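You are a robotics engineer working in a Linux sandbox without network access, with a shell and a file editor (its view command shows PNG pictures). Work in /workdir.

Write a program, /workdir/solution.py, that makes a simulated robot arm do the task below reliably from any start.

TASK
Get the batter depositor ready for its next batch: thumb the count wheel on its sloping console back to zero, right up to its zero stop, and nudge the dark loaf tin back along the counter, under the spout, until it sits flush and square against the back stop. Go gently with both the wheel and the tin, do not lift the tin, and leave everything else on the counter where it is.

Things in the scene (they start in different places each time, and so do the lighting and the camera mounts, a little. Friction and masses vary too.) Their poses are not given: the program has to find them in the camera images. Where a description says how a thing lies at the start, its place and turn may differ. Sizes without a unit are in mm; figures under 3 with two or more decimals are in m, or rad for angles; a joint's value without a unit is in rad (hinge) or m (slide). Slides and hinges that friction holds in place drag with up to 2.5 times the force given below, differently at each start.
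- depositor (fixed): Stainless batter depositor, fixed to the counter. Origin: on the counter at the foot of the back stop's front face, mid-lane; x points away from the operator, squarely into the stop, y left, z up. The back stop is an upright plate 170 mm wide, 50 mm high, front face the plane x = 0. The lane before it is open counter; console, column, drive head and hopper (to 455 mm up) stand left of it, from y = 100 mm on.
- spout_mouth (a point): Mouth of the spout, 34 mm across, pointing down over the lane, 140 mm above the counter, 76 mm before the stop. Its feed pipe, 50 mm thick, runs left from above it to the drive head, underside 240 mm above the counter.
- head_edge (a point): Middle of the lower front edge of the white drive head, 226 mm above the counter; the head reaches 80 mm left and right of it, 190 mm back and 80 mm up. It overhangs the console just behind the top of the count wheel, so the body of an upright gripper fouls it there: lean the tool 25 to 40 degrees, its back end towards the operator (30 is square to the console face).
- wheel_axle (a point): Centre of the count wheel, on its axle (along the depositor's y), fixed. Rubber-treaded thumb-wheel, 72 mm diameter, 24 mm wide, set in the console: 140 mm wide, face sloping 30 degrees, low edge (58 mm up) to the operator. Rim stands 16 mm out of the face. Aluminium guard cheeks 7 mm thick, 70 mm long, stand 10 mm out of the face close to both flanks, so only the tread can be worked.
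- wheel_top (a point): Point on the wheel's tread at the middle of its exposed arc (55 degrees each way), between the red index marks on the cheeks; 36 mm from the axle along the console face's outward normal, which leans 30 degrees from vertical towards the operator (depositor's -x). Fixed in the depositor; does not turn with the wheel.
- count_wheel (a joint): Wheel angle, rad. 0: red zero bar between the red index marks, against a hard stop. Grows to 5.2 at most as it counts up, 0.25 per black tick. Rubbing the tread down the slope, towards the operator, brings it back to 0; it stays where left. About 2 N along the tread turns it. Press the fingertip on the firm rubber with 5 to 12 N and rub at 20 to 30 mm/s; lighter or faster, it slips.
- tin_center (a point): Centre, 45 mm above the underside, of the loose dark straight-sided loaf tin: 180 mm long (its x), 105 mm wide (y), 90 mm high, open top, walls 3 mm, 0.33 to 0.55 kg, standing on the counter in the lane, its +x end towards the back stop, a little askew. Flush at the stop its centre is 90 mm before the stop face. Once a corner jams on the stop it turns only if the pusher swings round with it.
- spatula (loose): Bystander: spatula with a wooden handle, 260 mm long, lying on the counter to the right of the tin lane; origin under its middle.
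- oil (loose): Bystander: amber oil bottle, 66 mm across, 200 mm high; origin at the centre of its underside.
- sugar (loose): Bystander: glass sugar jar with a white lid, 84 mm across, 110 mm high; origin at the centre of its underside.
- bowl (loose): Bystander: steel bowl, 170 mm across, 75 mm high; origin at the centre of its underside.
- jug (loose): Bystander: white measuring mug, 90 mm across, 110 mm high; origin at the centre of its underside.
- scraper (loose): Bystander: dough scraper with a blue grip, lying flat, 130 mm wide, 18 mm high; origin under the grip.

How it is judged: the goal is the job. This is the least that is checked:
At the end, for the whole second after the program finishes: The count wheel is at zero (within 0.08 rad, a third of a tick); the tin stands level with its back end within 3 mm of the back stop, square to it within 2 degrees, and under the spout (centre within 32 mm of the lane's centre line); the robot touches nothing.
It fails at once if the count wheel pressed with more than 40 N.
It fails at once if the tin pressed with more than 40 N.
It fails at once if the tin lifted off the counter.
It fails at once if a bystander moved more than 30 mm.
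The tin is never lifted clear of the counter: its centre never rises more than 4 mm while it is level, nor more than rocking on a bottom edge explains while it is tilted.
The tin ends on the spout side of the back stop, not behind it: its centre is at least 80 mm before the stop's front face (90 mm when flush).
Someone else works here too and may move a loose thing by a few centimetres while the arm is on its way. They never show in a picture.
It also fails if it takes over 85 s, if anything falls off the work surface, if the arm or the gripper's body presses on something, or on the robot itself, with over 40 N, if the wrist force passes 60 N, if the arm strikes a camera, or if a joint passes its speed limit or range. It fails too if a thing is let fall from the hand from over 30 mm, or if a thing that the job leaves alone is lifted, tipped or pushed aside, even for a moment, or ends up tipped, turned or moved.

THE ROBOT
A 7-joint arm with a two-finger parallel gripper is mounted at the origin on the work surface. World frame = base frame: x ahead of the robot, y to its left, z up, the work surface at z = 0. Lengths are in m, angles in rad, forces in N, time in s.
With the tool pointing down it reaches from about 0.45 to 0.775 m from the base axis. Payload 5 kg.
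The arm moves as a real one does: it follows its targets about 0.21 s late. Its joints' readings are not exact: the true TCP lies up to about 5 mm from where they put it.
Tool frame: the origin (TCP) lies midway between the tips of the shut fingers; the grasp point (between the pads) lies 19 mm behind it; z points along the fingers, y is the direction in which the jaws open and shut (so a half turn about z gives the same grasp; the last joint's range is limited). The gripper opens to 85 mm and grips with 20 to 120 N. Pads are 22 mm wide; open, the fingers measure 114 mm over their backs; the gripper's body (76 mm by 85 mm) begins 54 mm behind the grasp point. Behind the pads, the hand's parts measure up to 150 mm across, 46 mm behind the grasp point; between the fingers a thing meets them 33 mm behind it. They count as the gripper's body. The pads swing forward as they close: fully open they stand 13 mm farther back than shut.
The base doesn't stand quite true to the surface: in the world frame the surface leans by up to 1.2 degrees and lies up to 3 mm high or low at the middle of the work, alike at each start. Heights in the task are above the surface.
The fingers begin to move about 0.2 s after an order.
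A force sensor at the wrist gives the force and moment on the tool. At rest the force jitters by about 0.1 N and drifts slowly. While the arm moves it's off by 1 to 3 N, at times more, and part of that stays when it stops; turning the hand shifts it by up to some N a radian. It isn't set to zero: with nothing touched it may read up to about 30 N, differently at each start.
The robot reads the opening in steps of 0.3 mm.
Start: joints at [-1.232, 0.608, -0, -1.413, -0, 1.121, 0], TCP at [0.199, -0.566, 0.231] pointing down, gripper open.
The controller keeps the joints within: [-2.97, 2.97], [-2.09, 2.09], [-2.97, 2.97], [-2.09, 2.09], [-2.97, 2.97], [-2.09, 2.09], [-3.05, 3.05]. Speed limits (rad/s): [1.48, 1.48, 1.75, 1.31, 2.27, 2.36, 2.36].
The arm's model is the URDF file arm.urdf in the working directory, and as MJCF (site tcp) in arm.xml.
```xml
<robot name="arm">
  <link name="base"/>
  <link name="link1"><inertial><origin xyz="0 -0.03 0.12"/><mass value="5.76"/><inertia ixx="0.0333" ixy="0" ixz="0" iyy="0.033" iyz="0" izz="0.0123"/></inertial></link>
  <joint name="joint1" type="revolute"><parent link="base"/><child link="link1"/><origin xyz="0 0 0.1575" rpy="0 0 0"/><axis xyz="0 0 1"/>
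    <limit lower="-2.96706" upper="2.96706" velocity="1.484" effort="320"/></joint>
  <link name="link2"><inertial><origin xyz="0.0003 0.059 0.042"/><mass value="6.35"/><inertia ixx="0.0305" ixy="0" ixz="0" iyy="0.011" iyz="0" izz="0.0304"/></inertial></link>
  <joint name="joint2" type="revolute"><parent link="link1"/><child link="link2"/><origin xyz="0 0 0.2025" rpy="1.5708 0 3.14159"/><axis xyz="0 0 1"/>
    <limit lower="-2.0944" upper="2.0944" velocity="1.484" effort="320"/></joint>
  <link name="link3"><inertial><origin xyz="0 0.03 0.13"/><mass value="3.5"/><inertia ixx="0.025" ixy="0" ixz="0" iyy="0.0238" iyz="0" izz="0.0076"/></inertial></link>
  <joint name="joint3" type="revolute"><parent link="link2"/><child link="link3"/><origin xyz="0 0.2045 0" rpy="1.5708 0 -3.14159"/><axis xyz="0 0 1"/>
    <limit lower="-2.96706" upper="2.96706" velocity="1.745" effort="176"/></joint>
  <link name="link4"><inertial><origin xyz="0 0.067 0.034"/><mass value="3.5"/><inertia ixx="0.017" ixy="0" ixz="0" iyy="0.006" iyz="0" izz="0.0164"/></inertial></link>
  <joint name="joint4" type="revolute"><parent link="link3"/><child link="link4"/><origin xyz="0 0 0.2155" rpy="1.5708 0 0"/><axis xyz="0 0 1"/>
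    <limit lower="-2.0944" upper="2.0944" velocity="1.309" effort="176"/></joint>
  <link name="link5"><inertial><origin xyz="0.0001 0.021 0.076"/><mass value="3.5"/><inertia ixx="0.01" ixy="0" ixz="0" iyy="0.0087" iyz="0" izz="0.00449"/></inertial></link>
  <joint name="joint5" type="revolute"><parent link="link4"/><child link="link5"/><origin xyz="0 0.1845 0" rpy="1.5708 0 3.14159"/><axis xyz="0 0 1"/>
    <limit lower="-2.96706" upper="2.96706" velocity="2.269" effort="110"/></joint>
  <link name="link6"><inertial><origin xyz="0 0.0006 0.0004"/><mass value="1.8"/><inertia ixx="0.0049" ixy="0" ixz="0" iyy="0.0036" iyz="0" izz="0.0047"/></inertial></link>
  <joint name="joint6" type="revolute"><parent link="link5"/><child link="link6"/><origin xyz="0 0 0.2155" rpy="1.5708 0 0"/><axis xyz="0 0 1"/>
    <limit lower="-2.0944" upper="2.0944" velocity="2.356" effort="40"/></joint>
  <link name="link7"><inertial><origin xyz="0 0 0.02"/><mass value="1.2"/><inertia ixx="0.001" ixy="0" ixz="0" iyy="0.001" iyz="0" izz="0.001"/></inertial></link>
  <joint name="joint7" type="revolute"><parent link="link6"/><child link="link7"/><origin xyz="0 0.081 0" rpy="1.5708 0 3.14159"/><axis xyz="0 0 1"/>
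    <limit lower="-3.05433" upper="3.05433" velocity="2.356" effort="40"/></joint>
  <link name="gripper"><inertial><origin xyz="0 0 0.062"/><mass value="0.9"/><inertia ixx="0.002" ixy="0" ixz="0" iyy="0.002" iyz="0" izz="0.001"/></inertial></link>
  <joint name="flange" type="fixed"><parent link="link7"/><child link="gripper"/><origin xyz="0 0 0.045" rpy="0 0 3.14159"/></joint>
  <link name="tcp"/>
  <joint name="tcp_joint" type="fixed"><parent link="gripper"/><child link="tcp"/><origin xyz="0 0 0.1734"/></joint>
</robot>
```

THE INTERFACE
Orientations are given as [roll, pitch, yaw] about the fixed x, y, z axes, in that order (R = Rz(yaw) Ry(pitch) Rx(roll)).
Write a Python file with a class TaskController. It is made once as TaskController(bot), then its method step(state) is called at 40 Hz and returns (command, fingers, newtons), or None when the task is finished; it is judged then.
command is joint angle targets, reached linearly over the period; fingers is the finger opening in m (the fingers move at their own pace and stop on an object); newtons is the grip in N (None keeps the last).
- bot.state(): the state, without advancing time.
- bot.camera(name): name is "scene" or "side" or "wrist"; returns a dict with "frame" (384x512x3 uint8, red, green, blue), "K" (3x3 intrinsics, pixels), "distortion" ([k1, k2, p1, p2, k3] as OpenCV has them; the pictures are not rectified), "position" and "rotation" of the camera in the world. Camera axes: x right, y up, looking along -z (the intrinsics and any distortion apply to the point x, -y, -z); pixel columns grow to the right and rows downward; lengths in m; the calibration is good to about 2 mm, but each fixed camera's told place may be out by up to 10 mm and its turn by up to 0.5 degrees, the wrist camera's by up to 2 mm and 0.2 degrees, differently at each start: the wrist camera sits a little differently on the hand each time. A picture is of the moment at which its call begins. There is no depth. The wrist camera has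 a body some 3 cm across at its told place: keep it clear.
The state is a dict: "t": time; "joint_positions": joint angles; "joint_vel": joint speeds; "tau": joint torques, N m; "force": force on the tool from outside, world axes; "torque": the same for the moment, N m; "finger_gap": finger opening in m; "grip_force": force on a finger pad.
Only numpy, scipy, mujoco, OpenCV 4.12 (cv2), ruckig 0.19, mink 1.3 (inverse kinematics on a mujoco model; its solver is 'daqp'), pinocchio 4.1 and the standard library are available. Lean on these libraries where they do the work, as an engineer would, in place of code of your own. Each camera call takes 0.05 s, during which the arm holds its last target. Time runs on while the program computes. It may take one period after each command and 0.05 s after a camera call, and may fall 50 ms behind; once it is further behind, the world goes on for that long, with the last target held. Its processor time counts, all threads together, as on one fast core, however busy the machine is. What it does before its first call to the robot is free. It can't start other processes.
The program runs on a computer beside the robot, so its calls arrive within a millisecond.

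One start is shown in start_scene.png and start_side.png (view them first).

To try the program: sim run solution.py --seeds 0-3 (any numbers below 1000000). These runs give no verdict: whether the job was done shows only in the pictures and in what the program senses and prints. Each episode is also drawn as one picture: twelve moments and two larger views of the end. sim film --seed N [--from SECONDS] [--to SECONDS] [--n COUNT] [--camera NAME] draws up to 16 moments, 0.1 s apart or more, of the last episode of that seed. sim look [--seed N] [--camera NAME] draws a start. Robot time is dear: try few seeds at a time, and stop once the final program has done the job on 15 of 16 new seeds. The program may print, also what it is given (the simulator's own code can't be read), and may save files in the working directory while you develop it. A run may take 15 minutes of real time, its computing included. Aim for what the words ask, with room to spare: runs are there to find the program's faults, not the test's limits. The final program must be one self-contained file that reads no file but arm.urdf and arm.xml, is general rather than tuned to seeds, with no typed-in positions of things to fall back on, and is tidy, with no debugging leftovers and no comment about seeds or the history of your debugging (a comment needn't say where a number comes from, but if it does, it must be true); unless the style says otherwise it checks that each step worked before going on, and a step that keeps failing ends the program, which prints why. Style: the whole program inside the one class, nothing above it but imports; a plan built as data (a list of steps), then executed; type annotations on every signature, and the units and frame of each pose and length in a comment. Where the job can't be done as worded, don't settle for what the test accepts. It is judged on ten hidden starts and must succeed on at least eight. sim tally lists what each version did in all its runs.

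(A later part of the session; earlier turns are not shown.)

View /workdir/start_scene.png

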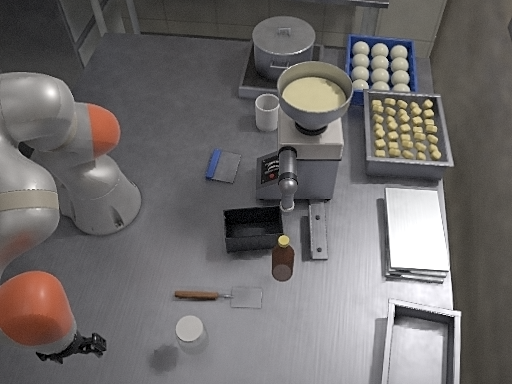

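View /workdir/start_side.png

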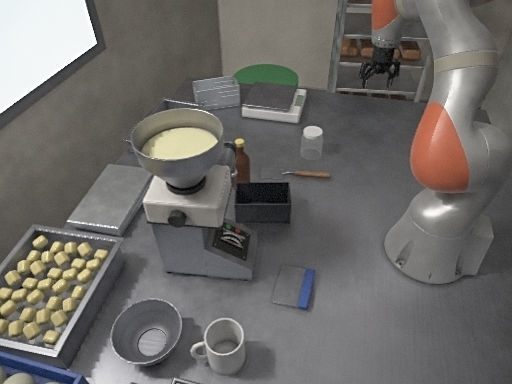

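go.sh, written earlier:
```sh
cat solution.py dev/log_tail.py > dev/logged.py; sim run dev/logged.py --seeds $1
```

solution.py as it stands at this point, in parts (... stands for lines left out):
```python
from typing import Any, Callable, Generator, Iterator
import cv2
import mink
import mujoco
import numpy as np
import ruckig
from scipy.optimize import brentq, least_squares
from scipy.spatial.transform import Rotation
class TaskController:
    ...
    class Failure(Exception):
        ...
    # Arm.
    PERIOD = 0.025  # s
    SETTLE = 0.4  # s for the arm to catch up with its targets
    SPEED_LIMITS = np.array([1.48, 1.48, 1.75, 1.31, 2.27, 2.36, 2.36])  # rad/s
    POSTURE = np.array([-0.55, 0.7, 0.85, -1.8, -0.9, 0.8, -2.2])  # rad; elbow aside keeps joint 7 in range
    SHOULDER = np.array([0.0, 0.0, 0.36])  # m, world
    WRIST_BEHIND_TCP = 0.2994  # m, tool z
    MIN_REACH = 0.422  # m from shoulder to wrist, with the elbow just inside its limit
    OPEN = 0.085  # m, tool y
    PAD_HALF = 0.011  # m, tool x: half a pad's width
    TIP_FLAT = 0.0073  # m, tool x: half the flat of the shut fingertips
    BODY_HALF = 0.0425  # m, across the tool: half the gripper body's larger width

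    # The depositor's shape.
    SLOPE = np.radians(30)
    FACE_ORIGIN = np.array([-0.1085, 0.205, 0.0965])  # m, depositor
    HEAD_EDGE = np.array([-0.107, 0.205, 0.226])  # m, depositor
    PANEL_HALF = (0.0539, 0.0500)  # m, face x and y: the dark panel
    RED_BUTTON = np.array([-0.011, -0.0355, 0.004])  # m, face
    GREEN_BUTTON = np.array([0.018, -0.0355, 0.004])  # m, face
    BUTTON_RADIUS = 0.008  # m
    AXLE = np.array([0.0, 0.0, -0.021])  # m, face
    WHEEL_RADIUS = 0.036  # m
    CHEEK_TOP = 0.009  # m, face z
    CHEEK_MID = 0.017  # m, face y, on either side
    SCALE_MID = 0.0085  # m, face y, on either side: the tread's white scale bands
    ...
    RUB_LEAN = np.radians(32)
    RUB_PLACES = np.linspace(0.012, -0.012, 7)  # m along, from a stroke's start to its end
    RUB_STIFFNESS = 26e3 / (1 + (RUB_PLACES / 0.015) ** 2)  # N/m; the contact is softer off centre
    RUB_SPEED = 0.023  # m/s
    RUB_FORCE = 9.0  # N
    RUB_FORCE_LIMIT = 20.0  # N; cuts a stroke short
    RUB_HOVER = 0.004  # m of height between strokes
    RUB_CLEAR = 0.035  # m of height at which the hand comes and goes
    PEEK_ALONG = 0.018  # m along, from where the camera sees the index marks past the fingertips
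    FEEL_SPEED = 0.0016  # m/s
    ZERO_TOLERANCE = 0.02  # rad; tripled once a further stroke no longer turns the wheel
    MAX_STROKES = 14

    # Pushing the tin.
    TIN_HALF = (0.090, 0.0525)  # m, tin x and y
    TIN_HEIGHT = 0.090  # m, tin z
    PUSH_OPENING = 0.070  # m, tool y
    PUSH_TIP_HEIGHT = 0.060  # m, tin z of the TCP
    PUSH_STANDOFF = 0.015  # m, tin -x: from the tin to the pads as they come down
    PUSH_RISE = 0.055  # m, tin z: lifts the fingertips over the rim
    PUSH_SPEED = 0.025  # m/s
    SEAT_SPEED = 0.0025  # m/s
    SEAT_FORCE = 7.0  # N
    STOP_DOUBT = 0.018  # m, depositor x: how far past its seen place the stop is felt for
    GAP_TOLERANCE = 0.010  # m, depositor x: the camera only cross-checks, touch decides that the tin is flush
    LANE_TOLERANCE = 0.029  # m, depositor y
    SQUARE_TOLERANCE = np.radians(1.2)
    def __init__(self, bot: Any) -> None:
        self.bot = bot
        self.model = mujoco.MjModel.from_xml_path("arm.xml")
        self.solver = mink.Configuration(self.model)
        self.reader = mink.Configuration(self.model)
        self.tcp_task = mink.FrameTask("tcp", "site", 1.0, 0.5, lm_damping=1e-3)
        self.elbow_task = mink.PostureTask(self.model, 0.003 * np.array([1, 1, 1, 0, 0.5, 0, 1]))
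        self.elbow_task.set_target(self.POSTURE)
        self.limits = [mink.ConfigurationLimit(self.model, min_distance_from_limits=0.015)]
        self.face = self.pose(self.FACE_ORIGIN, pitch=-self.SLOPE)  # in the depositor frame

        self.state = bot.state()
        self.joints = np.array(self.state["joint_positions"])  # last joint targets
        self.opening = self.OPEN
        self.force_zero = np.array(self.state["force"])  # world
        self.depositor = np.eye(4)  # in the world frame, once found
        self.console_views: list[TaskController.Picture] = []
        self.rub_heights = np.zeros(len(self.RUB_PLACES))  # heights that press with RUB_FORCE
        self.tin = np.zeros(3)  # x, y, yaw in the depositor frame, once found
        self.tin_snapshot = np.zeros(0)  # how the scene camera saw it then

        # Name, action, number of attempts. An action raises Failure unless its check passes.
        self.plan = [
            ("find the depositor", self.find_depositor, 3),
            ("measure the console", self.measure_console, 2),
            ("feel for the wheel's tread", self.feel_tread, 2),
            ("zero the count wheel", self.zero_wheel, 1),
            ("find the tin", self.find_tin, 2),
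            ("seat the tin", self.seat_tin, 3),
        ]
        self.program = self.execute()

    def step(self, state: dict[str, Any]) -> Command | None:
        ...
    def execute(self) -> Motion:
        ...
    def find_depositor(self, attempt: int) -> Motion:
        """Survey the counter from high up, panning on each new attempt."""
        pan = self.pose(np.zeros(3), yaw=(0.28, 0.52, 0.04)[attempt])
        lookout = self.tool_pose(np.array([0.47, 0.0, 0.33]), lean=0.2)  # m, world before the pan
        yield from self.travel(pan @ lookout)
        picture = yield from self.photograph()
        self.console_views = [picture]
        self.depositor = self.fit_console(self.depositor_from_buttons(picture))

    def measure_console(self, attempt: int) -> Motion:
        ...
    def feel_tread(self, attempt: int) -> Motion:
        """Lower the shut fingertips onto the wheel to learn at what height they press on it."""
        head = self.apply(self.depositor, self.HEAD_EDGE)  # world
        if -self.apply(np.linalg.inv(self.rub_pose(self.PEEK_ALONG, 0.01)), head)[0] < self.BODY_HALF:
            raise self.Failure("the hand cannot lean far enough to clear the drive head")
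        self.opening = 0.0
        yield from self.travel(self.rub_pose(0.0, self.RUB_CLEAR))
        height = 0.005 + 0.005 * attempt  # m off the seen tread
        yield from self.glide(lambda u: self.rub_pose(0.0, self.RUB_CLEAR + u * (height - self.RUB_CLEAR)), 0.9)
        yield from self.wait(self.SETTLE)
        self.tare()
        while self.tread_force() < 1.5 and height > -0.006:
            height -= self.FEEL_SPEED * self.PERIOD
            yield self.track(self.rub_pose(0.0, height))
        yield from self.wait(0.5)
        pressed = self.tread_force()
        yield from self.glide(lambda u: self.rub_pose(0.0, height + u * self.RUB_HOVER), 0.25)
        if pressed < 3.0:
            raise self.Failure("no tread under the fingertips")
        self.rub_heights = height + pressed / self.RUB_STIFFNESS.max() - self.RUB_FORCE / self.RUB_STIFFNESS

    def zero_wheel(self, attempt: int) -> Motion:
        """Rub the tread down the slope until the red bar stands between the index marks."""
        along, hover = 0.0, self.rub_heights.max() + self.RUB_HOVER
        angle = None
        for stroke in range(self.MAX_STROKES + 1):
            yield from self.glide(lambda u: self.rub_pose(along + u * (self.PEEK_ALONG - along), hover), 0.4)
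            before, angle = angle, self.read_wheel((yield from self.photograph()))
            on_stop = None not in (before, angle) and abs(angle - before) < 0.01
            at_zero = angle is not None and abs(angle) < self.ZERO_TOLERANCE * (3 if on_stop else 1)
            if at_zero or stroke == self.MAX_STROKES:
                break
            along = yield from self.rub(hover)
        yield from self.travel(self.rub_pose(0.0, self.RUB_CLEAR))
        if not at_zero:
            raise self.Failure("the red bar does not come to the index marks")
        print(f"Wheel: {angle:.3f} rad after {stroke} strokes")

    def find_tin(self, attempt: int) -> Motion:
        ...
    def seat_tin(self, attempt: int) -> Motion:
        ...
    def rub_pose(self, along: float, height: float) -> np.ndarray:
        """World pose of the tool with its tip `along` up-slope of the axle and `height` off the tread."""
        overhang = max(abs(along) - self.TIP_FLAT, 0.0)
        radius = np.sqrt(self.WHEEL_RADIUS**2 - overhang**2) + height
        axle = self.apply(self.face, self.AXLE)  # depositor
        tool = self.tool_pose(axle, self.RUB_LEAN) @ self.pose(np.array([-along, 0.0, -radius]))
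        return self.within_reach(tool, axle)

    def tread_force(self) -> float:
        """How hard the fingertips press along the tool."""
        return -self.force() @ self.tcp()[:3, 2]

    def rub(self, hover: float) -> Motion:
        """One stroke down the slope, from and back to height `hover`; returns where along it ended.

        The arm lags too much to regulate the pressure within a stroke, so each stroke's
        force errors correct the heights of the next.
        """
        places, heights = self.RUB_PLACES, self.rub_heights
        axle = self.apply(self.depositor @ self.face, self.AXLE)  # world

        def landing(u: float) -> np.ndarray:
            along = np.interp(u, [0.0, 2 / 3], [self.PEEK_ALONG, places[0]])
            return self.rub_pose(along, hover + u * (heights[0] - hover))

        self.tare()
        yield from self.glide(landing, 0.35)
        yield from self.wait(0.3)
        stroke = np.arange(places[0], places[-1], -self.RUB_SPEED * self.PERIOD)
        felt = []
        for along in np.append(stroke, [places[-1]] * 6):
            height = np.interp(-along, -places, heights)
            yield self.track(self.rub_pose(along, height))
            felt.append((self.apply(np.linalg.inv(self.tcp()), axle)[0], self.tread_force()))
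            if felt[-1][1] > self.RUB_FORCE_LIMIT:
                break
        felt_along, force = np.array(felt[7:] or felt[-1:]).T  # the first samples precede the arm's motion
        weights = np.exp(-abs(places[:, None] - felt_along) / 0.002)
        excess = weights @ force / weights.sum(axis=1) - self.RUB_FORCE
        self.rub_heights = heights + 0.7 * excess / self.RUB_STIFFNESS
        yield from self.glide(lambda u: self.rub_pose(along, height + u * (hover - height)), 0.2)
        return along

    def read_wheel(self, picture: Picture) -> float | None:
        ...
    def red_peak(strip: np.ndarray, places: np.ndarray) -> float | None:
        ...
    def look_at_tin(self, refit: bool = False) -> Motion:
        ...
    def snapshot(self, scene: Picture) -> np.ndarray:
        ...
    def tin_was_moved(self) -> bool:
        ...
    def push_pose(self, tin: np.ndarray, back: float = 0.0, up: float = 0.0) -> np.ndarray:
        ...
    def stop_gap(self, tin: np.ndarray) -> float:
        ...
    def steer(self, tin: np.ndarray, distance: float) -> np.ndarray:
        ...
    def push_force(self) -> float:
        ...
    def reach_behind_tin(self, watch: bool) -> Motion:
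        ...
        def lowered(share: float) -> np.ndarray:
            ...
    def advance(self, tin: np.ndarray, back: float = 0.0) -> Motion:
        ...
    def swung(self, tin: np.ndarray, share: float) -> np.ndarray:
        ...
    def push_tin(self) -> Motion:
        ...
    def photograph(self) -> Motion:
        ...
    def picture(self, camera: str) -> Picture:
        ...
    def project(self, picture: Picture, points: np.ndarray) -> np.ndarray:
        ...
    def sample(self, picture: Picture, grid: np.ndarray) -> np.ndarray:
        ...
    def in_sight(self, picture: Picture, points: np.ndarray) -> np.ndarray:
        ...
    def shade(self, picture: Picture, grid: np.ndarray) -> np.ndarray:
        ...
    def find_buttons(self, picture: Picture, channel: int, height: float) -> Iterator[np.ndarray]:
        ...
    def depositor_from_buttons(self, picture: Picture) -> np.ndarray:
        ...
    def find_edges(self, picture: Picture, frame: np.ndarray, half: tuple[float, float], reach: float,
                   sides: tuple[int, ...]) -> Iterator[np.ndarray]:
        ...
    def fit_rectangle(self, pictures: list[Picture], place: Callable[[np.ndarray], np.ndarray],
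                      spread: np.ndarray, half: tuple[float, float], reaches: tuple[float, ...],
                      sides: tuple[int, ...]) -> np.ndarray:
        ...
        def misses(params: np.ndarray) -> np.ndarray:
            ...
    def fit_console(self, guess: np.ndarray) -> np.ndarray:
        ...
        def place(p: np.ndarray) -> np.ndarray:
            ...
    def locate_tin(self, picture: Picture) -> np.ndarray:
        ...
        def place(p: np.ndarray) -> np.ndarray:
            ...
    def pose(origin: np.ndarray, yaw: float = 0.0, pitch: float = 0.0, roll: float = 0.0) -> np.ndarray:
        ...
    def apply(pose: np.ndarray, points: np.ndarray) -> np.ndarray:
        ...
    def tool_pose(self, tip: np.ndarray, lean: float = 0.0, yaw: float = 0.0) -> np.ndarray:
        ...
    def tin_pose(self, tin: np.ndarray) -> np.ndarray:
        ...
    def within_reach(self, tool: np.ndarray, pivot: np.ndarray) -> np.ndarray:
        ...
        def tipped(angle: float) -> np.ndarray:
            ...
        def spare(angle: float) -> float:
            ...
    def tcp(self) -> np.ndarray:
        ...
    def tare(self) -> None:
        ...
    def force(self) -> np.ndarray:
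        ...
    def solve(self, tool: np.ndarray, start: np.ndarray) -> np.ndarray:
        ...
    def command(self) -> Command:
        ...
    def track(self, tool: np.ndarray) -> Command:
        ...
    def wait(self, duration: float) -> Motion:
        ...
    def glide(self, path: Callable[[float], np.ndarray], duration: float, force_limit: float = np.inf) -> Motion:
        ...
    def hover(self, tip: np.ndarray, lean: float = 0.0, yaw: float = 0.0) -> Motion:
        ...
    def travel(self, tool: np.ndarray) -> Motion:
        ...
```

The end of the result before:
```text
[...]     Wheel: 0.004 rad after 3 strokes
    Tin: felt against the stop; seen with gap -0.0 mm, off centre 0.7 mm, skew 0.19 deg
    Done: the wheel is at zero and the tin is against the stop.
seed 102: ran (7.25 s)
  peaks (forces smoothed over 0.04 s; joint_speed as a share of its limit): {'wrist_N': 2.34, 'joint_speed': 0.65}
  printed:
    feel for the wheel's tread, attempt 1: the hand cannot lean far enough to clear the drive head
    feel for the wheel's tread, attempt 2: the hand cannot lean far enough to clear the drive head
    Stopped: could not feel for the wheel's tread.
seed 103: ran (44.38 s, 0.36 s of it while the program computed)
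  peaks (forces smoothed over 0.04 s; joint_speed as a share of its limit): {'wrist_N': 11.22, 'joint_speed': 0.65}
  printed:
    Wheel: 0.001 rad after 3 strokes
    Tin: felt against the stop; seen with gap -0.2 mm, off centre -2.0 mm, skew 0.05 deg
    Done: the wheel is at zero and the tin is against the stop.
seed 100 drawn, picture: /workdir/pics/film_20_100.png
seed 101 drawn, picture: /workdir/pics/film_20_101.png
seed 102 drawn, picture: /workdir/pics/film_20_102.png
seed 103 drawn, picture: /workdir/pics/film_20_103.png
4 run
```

```bash
cd /workdir; sh dev/go.sh 102; python -c "
from dev.an import *
r,s=load(glob.glob('data/run_698*')[0])
# side profile of the hand, from the scene camera, in the tool's x-z plane
row=[]
for p in r['S'][1:4]:
    l=min(r['L'],key=lambda l:abs(l['t']-p['t']));T=r['D']@l['T']
    X,Z=np.meshgrid(np.arange(.1,-.1,-.0004),np.arange(-.28,.02,.0004));im=s.sample(dict(p,image=p['image'].astype('f4')),s.apply(T,np.stack([X,X*0,Z],-1)));im=255*(im/255)**.6
    for x in (-.038,0,.038): im[::6,int((.1-x)/.0004)]=(255,0,0)
    for z in (-.073,-.096): im[int((z+.28)/.0004),::6]=(255,0,0)
    row.append(im)
cv2.imwrite('z.png',cv2.hconcat(row)[...,::-1].astype('u1'))"
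```

View /workdir/z.png

```text
seed 102: ran (7.3 s)
  peaks (forces smoothed over 0.04 s; joint_speed as a share of its limit): {'wrist_N': 2.34, 'joint_speed': 0.65}
  printed:
    feel for the wheel's tread, attempt 1: the hand cannot lean far enough to clear the drive head
    feel for the wheel's tread, attempt 2: the hand cannot lean far enough to clear the drive head
    Stopped: could not feel for the wheel's tread.
    data/run_635_-142_18607.pkl [ 0.6347 -0.1417 -0.0029] [ 0.36 -0.85 -4.31]
seed 102 drawn, picture: /workdir/pics/film_21_102.png
1 run
```

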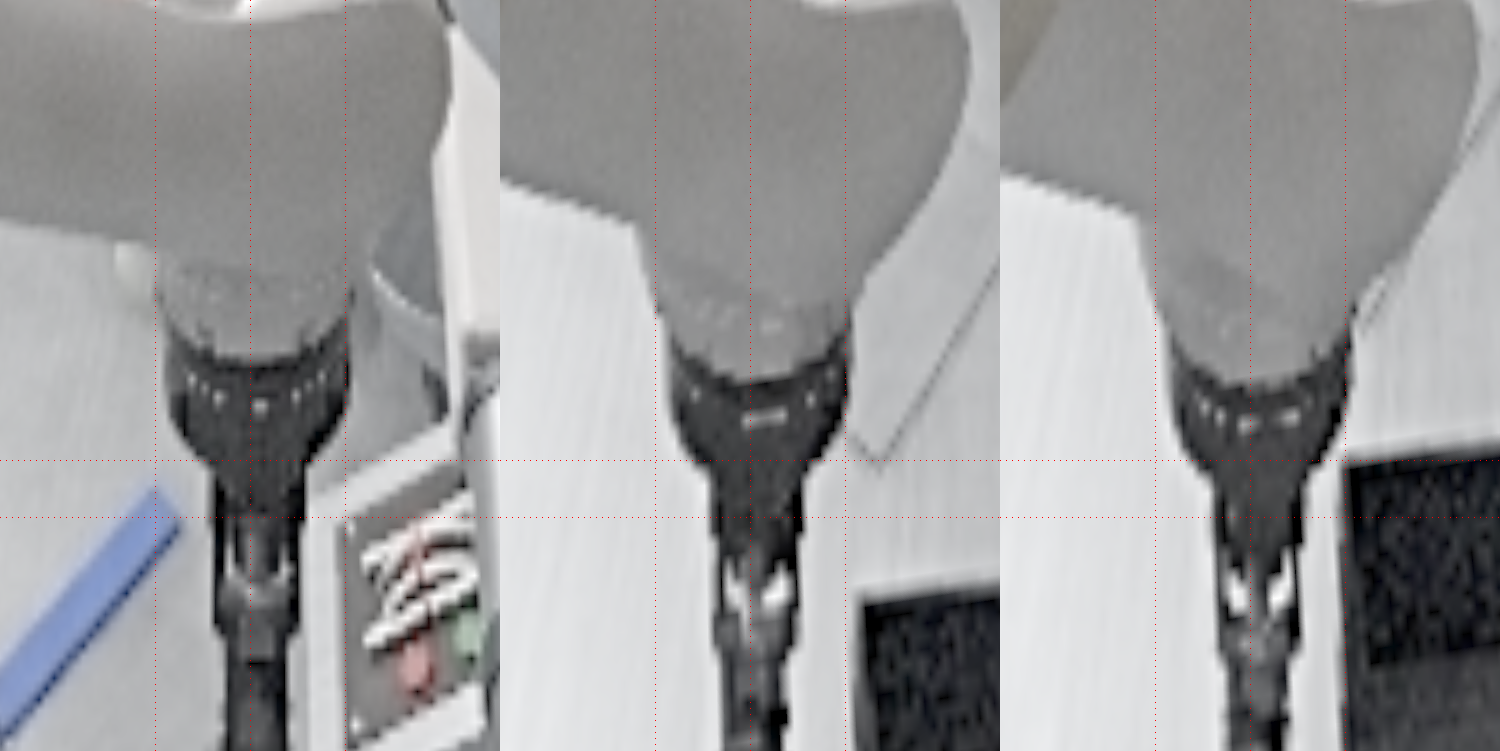

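```bash
cd /workdir; for s in 102 $(seq 200 234); do sim look --seed $s; done | awk '{print $2}' > dev/looks.txt; python -c "
import cv2
I=[cv2.imread(f.strip())[20:300,60:400] for f in open('dev/looks.txt')]
for i,n in zip(I,[102]+list(range(200,235))): cv2.putText(i,str(n),(3,14),0,.5,(0,255,255))
cv2.imwrite('z.png',cv2.vconcat([cv2.hconcat(I[k:k+6]) for k in range(0,36,6)]))"
```

View /workdir/z.png

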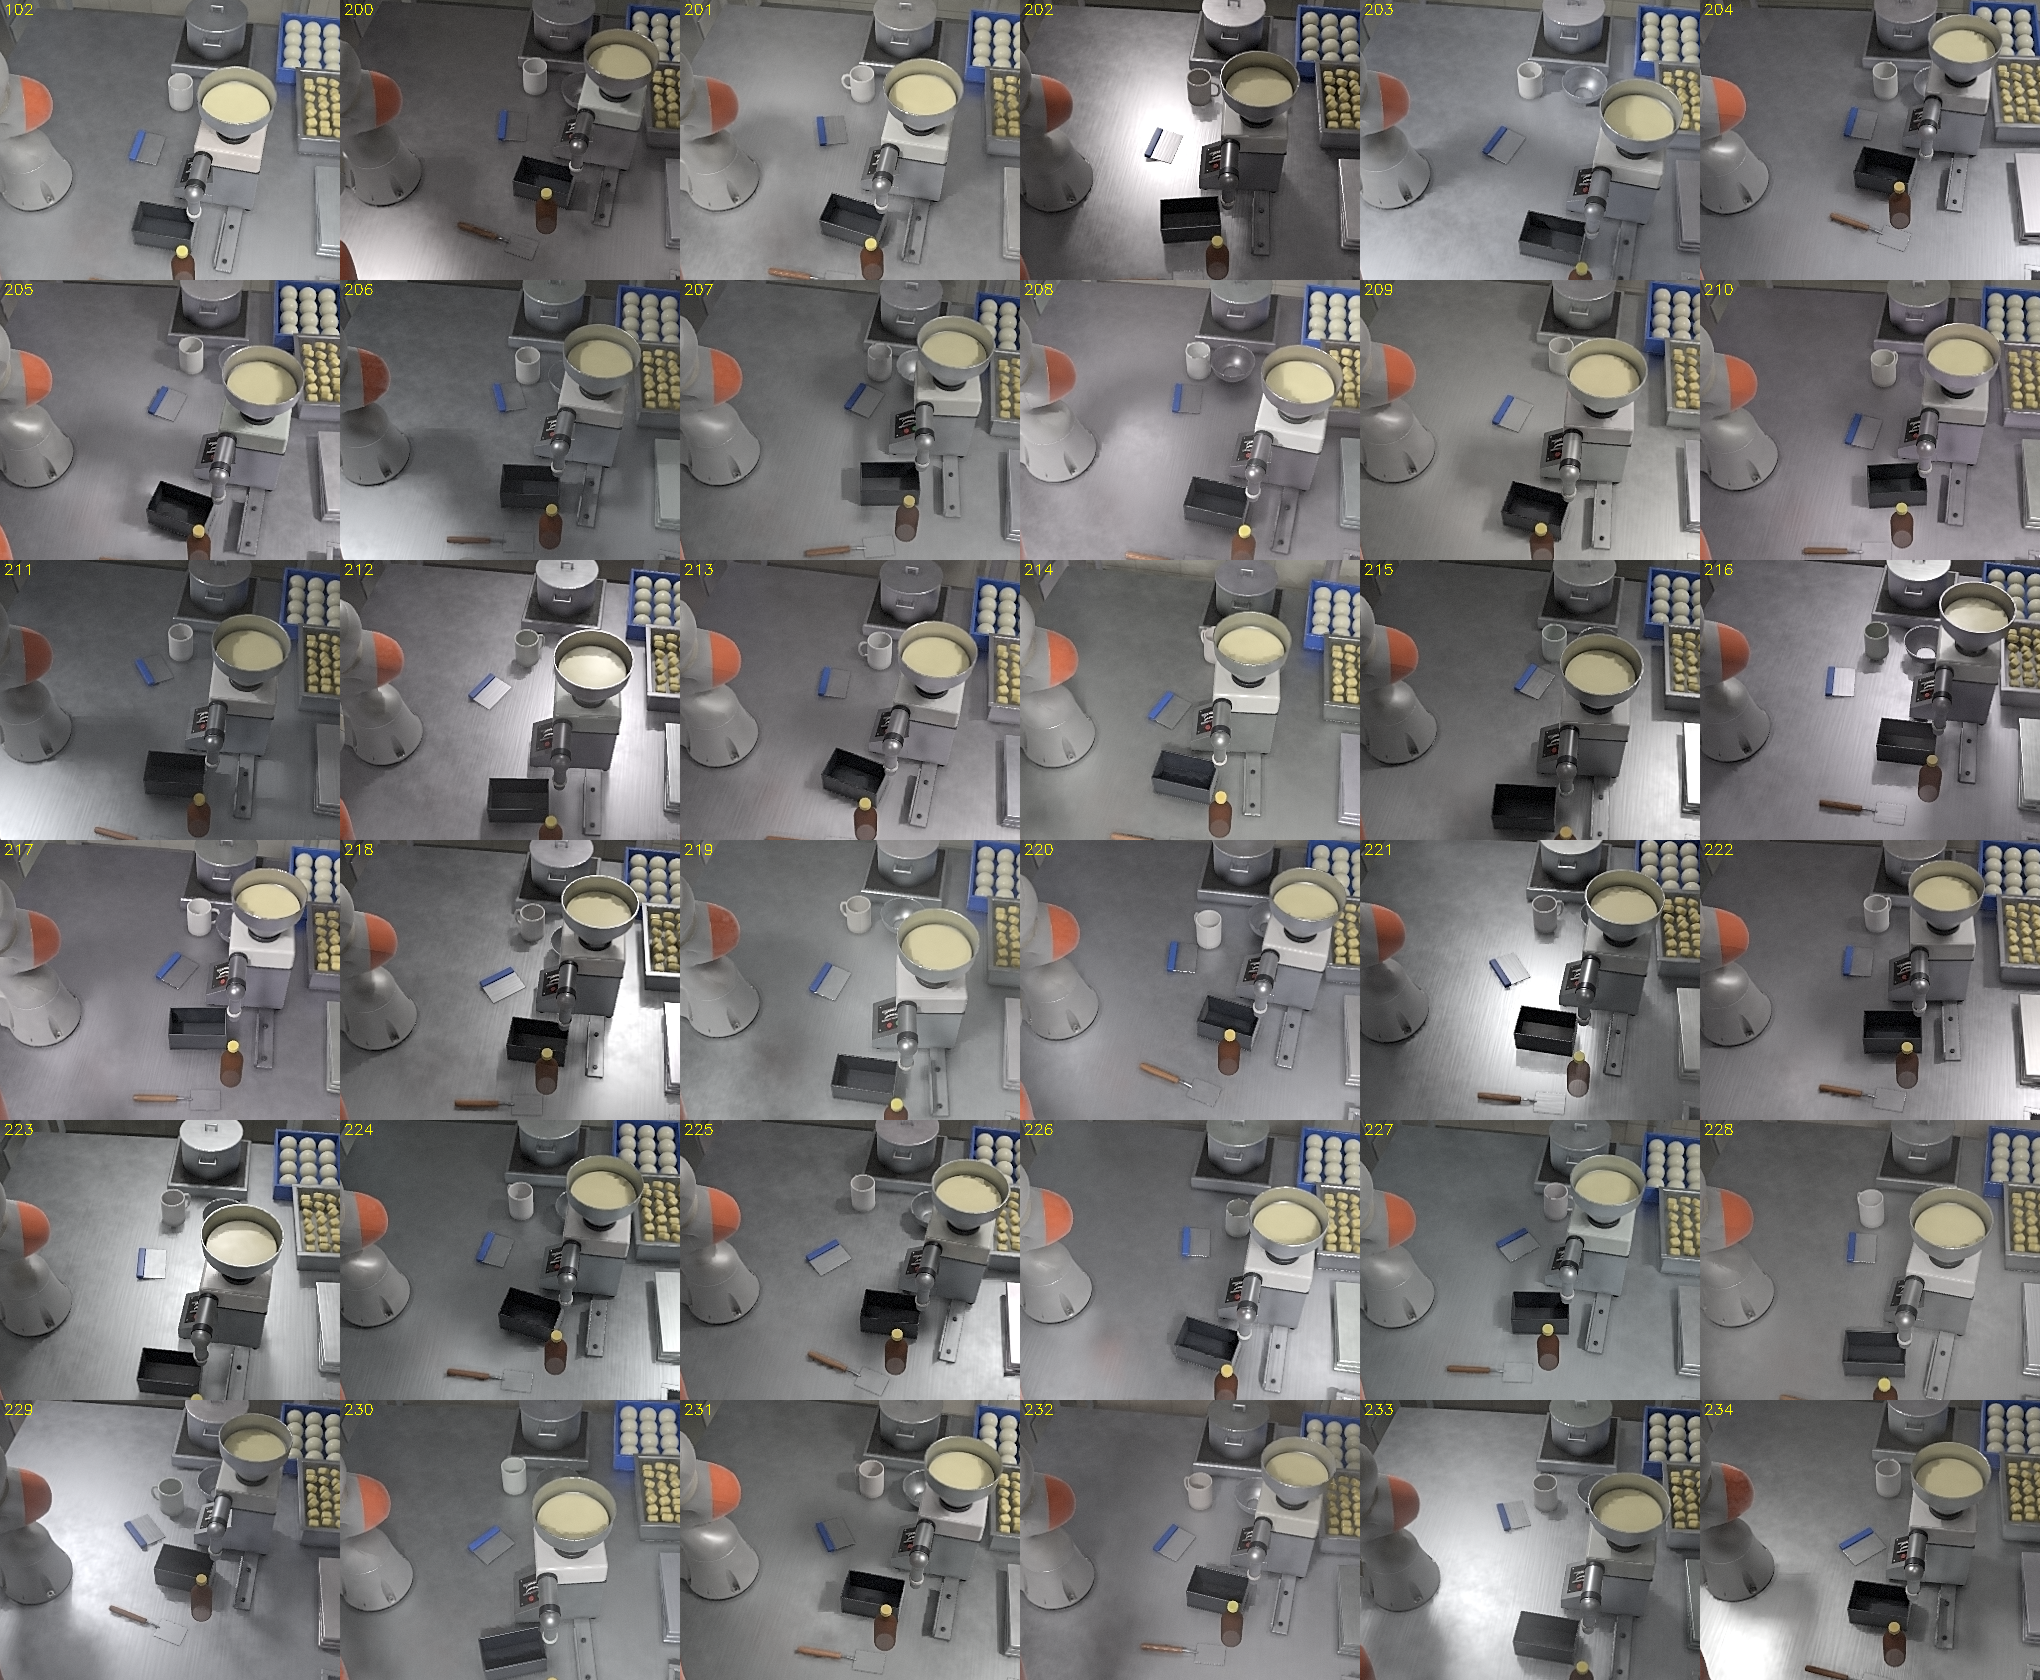

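```bash
cd /workdir; python - <<'E'
s=open('solution.py').read()
def rep(a,b):
    global s
    assert a in s,a
    s=s.replace(a,b)
rep("MIN_REACH = 0.422","MIN_REACH = 0.417")
rep("BODY_HALF = 0.0425  # m, across the tool: half the gripper body's larger width","BODY_HALF = 0.038  # m, tool x: half the gripper body's width")
rep("(0.28, 0.52, 0.04)","(0.17, 0.42, -0.08)");rep("np.array([0.47, 0.0, 0.33]), lean=0.2","np.array([0.42, 0.0, 0.38]), lean=0.17")
rep("    RUB_CLEAR = 0.035  # m of height at which the hand comes and goes\n","    RUB_CLEAR = (-0.012, 0.025)  # m along and height from which the hand comes and goes\n")
rep("    PEEK_ALONG = 0.018  # m along, from where the camera sees the index marks past the fingertips\n","    PEEK_ALONG = 0.018  # m along at most, from where the camera sees the index marks past the fingertips\n")
rep('''        head = self.apply(self.depositor, self.HEAD_EDGE)  # world
        if -self.apply(np.linalg.inv(self.rub_pose(self.PEEK_ALONG, 0.01)), head)[0] < self.BODY_HALF:
            raise self.Failure("the hand cannot lean far enough to clear the drive head")
        self.opening = 0.0
        yield from self.travel(self.rub_pose(0.0, self.RUB_CLEAR))
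''','''        self.peek = self.farthest_along()
        self.opening = 0.0
        yield from self.travel(self.rub_pose(*self.RUB_CLEAR))
''')
rep("        yield from self.glide(lambda u: self.rub_pose(0.0, self.RUB_CLEAR + u * (height - self.RUB_CLEAR)), 0.9)\n","        yield from self.shift(self.RUB_CLEAR, (0.0, height), 0.9)\n")
rep("yield from self.glide(lambda u: self.rub_pose(0.0, height + u * self.RUB_HOVER), 0.25)","yield from self.shift((0.0, height), (0.0, height + self.RUB_HOVER), 0.25)")
rep("yield from self.glide(lambda u: self.rub_pose(along + u * (self.PEEK_ALONG - along), hover), 0.4)","yield from self.shift((along, hover), (self.peek, hover), 0.4)")
rep("        yield from self.travel(self.rub_pose(0.0, self.RUB_CLEAR))\n","        yield from self.shift((self.peek, hover), self.RUB_CLEAR, 0.7)\n")
rep("yield from self.glide(lambda u: self.rub_pose(along, height + u * (hover - height)), 0.2)","yield from self.shift((along, height), (along, hover), 0.2)")
rep('''    def tread_force(self)''','''    def shift(self, start: tuple[float, float], end: tuple[float, float], duration: float) -> Motion:
        """Glide the fingertips between two places over the wheel, each given as along and height."""
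        yield from self.glide(lambda u: self.rub_pose(*np.add(start, u * np.subtract(end, start))), duration)

    def farthest_along(self) -> float:
        """How far up the slope the tip may go before the gripper's body nears the drive head."""
        head = self.apply(self.depositor, self.HEAD_EDGE)  # world
        for along in np.arange(self.PEEK_ALONG, 0.004, -0.001):
            to_head = self.apply(np.linalg.inv(self.rub_pose(along, self.RUB_HOVER)), head)  # tool
            if -to_head[0] > self.BODY_HALF + 0.003:
                return along
        raise self.Failure("the hand cannot lean far enough to clear the drive head")

    def tread_force(self)''')
rep('''        axle = self.apply(self.depositor @ self.face, self.AXLE)  # world

        def landing(u: float) -> np.ndarray:
            along = np.interp(u, [0.0, 2 / 3], [self.PEEK_ALONG, places[0]])
            return self.rub_pose(along, hover + u * (heights[0] - hover))
''','''        axle = self.apply(self.depositor @ self.face, self.AXLE)  # world
        stroke = np.arange(min(places[0], self.peek), places[-1], -self.RUB_SPEED * self.PERIOD)

        def landing(u: float) -> np.ndarray:
            along = np.interp(u, [0.0, 2 / 3], [self.peek, stroke[0]])
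            return self.rub_pose(along, hover + u * (np.interp(-stroke[0], -places, heights) - hover))
''')
rep("        stroke = np.arange(places[0], places[-1], -self.RUB_SPEED * self.PERIOD)\n","")
rep("        self.rub_heights = np.zeros","        self.peek = self.PEEK_ALONG  # m along; less where the drive head is in the way\n        self.rub_heights = np.zeros")
open('solution.py','w').write(s)
E
cat > dev/sweep.py <<'E'
from dev.off import *
import mujoco
s=mk();d=mujoco.MjData(s.model);rng=np.random.default_rng(1)
# hand points, tool frame
def hand(op):
    P=[]
    for z,x,y in [(0,.011,op/2+.007),(-.03,.014,op/2+.015),(-.065,.02,.075),(-.073,.038,.043),(-.1,.038,.043),(-.125,.038,.043),(-.15,.038,.043),(-.18,.045,.045),(-.21,.055,.055)]:
        P+=[(a*x,b*y,z) for a in(-1,1) for b in(-1,-.5,0,.5,1)]
    return np.array(P+[(.092,0,-.142),(.077,0,-.127)])
def box(p,lo,hi): return np.linalg.norm(np.maximum(np.maximum(np.array(lo)-p,p-hi),0),axis=1)
def clear(q,op):
    d.qpos[:]=q;mujoco.mj_kinematics(s.model,d);Di=np.linalg.inv(s.depositor)
    P=s.apply(Di,hand(op)@d.site_xmat[0].reshape(3,3).T+d.site_xpos[0]);r=np.zeros(len(P))
    W=s.apply(Di,np.linspace(d.xpos[4],d.xpos[6],6));P=np.r_[P,W];r=np.r_[r,[.08]*6]
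    R=np.interp(P[:,2],[.3,.36,.42,.455],[.04,.06,.1,.108])
    hop=np.hypot(np.maximum(np.hypot(P[:,0]+.01,P[:,1]-.205)-R,0),np.maximum(np.maximum(P[:,2]-.455,.3-P[:,2]),0))
    return {k:(v-r).min() for k,v in dict(head=box(P,(-.107,.125,.226),(.083,.285,.306)),pipe=box(P,(-.101,-.025,.14),(-.05,.13,.29)),hop=hop,oil=box(P,(-.2,-.22,0),(-.05,-.1,.2))).items()},d.xpos[4][2]
out={};Q={};pk=[]
for i in range(120):
    yaw=rng.uniform(-.17,.17);w=np.array([rng.choice([.525,rng.uniform(.525,.68)]),rng.uniform(-.04,.26),0])
    s.depositor=s.pose(w,yaw,-.016,.006)@s.pose(np.array([.1165,-.205,0]))
    tin=np.array([rng.uniform(-.23,-.14),rng.uniform(-.02,.02),rng.uniform(-.22,.22)])
    H=lambda t,l=0,y=0:s.within_reach(s.tool_pose(np.array(t),l,y),np.array(t));C=s.FACE_ORIGIN
    try:
        p=s.farthest_along();pk.append(p)
        seq=[('survey',s.pose(np.zeros(3),.17)@s.tool_pose(np.array([.42,0,.38]),.17)),('side',H(C+[-.065,-.08,.16],.25,.5)),('close',H(C+[-.035,0,.085],.45)),('clear',s.rub_pose(*s.RUB_CLEAR)),('feel',s.rub_pose(0,.005)),('peek',s.rub_pose(p,.004)),('end',s.rub_pose(-.012,0)),('clear2',s.rub_pose(*s.RUB_CLEAR)),('via',H(C+[-.09,-.04,.14],.15)),('look',H([-.19,0,.275])),('up',s.push_pose(tin,.015,.055)),('down',s.push_pose(tin,.015)),('home',s.push_pose(np.array([-.085,0,0]))),('rise',s.push_pose(np.array([-.085,0,0]),.015,.055)),('look2',H([-.19,0,.275]))]
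        q=np.array([-1.232,.608,0,-1.413,0,1.121,0])
        for n,T in seq:
            q2=s.solve(T,q if n in('feel','peek','end','clear2','down','home','rise') else s.POSTURE);Q.setdefault(n,[]).append(np.r_[q2,abs(q2-q).max()])
            for u in np.linspace(0,1,15):
                c,ez=clear(q+u*(q2-q),.085);c['elbowz']=ez
                for k,v in c.items(): out.setdefault(n,{}).setdefault(k,[]).append(v)
            q=q2
    except s.Failure as e: print(w,yaw,n,e)
for n,o in out.items(): print(f'{n:7}',{k:round(min(v)*1e3) for k,v in o.items()},np.min(Q[n],0).round(1),np.max(Q[n],0).round(1))
print(np.percentile(pk,[0,10,50]))
E
python -m dev.sweep
```

```text
[0.6048 0.0123 0.    ] 0.14031231850449752 side a pose is out of the arm's reach
[ 0.525  -0.0252  0.    ] 0.167173306644918 side a pose is out of the arm's reach
[ 0.6651 -0.0107  0.    ] 0.1379836120907398 side a pose is out of the arm's reach
[0.6691 0.0007 0.    ] 0.09445795174681784 side a pose is out of the arm's reach
[ 0.6028 -0.0117  0.    ] 0.09806282714672757 side a pose is out of the arm's reach
survey  {'head': 15, 'pipe': 0, 'hop': 12, 'oil': 0, 'elbowz': 669} [-1.1  0.7  1.9 -1.9 -0.8  1.5 -2.4  2.4] [-1.1  0.7  1.9 -1.9 -0.8  1.5 -2.4  2.4]
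side    {'head': 37, 'pipe': 39, 'hop': 41, 'oil': 167, 'elbowz': 319} [-1.4  0.5  1.2 -2.1 -1.5  0.9 -3.   0.4] [-0.5  1.7  2.2 -1.5 -0.7  1.9 -2.5  0.9]
close   {'head': 5, 'pipe': 22, 'hop': 5, 'oil': 182, 'elbowz': 319} [-1.   0.5  0.8 -2.1 -1.3  0.4 -2.6  0.7] [-0.1  0.8  1.1 -1.7 -0.8  0.9 -1.4  1.3]
clear   {'head': 10, 'pipe': 29, 'hop': 30, 'oil': 223, 'elbowz': 616} [-0.8  0.6  0.7 -2.1 -1.8  0.3 -2.5  0.2] [-0.1  0.9  1.1 -1.8 -1.   1.1 -1.1  0.7]
feel    {'head': 6, 'pipe': 16, 'hop': 34, 'oil': 229, 'elbowz': 603} [-0.8  0.6  0.7 -2.1 -1.9  0.3 -2.4  0. ] [-0.1  1.   1.1 -1.7 -1.1  1.1 -1.1  0.4]
peek    {'head': 3, 'pipe': 10, 'hop': 45, 'oil': 230, 'elbowz': 603} [-0.7  0.6  0.7 -2.1 -1.8  0.3 -2.4  0. ] [-0.1  0.9  1.  -1.7 -1.2  1.  -1.2  0.2]
end     {'head': 3, 'pipe': 10, 'hop': 46, 'oil': 229, 'elbowz': 594} [-0.8  0.6  0.7 -2.1 -1.9  0.3 -2.4  0. ] [-0.1  1.   1.1 -1.8 -1.1  1.1 -1.1  0.2]
clear2  {'head': 13, 'pipe': 22, 'hop': 34, 'oil': 229, 'elbowz': 594} [-0.8  0.6  0.7 -2.1 -1.8  0.3 -2.5  0.1] [-0.1  0.9  1.1 -1.8 -1.   1.1 -1.1  0.4]
via     {'head': 10, 'pipe': 25, 'hop': 27, 'oil': 183, 'elbowz': 616} [-1.3  0.3  1.  -2.1 -0.8  0.8 -2.8  0.5] [-0.3  0.8  1.4 -1.6 -0.4  1.1 -1.9  1.2]
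look    {'head': 51, 'pipe': 65, 'hop': 40, 'oil': 90, 'elbowz': 602} [-1.4  0.3  1.  -1.9 -1.   1.1 -3.   0.3] [-0.6  1.   1.5 -1.3 -0.3  1.5 -2.5  0.6]
up      {'head': 80, 'pipe': 56, 'hop': 79, 'oil': 11, 'elbowz': 516} [-1.5  0.6  0.9 -2.1 -1.2  0.7 -3.   0.2] [-0.6  1.2  1.3 -1.6 -0.4  1.3 -2.2  0.7]
down    {'head': 68, 'pipe': 24, 'hop': 107, 'oil': 20, 'elbowz': 514} [-1.4  0.7  0.8 -2.1 -1.2  0.7 -3.   0.1] [-0.5  1.2  1.2 -1.6 -0.5  1.1 -2.2  0.2]
home    {'head': 68, 'pipe': 24, 'hop': 130, 'oil': 5, 'elbowz': 514} [-1.1  0.8  0.8 -2.1 -1.   0.7 -3.   0.1] [-0.5  1.1  0.9 -1.4 -0.9  1.1 -2.1  0.5]
rise    {'head': 74, 'pipe': 30, 'hop': 98, 'oil': 24, 'elbowz': 544} [-1.2  0.6  0.9 -2.1 -1.   0.8 -3.   0.1] [-0.5  1.   1.1 -1.4 -0.7  1.1 -2.2  0.2]
look2   {'head': 78, 'pipe': 44, 'hop': 84, 'oil': 20, 'elbowz': 579} [-1.4  0.3  1.  -1.9 -1.   1.1 -3.   0.3] [-0.6  1.   1.5 -1.3 -0.3  1.5 -2.5  0.4]
[0.005 0.006 0.018]
```

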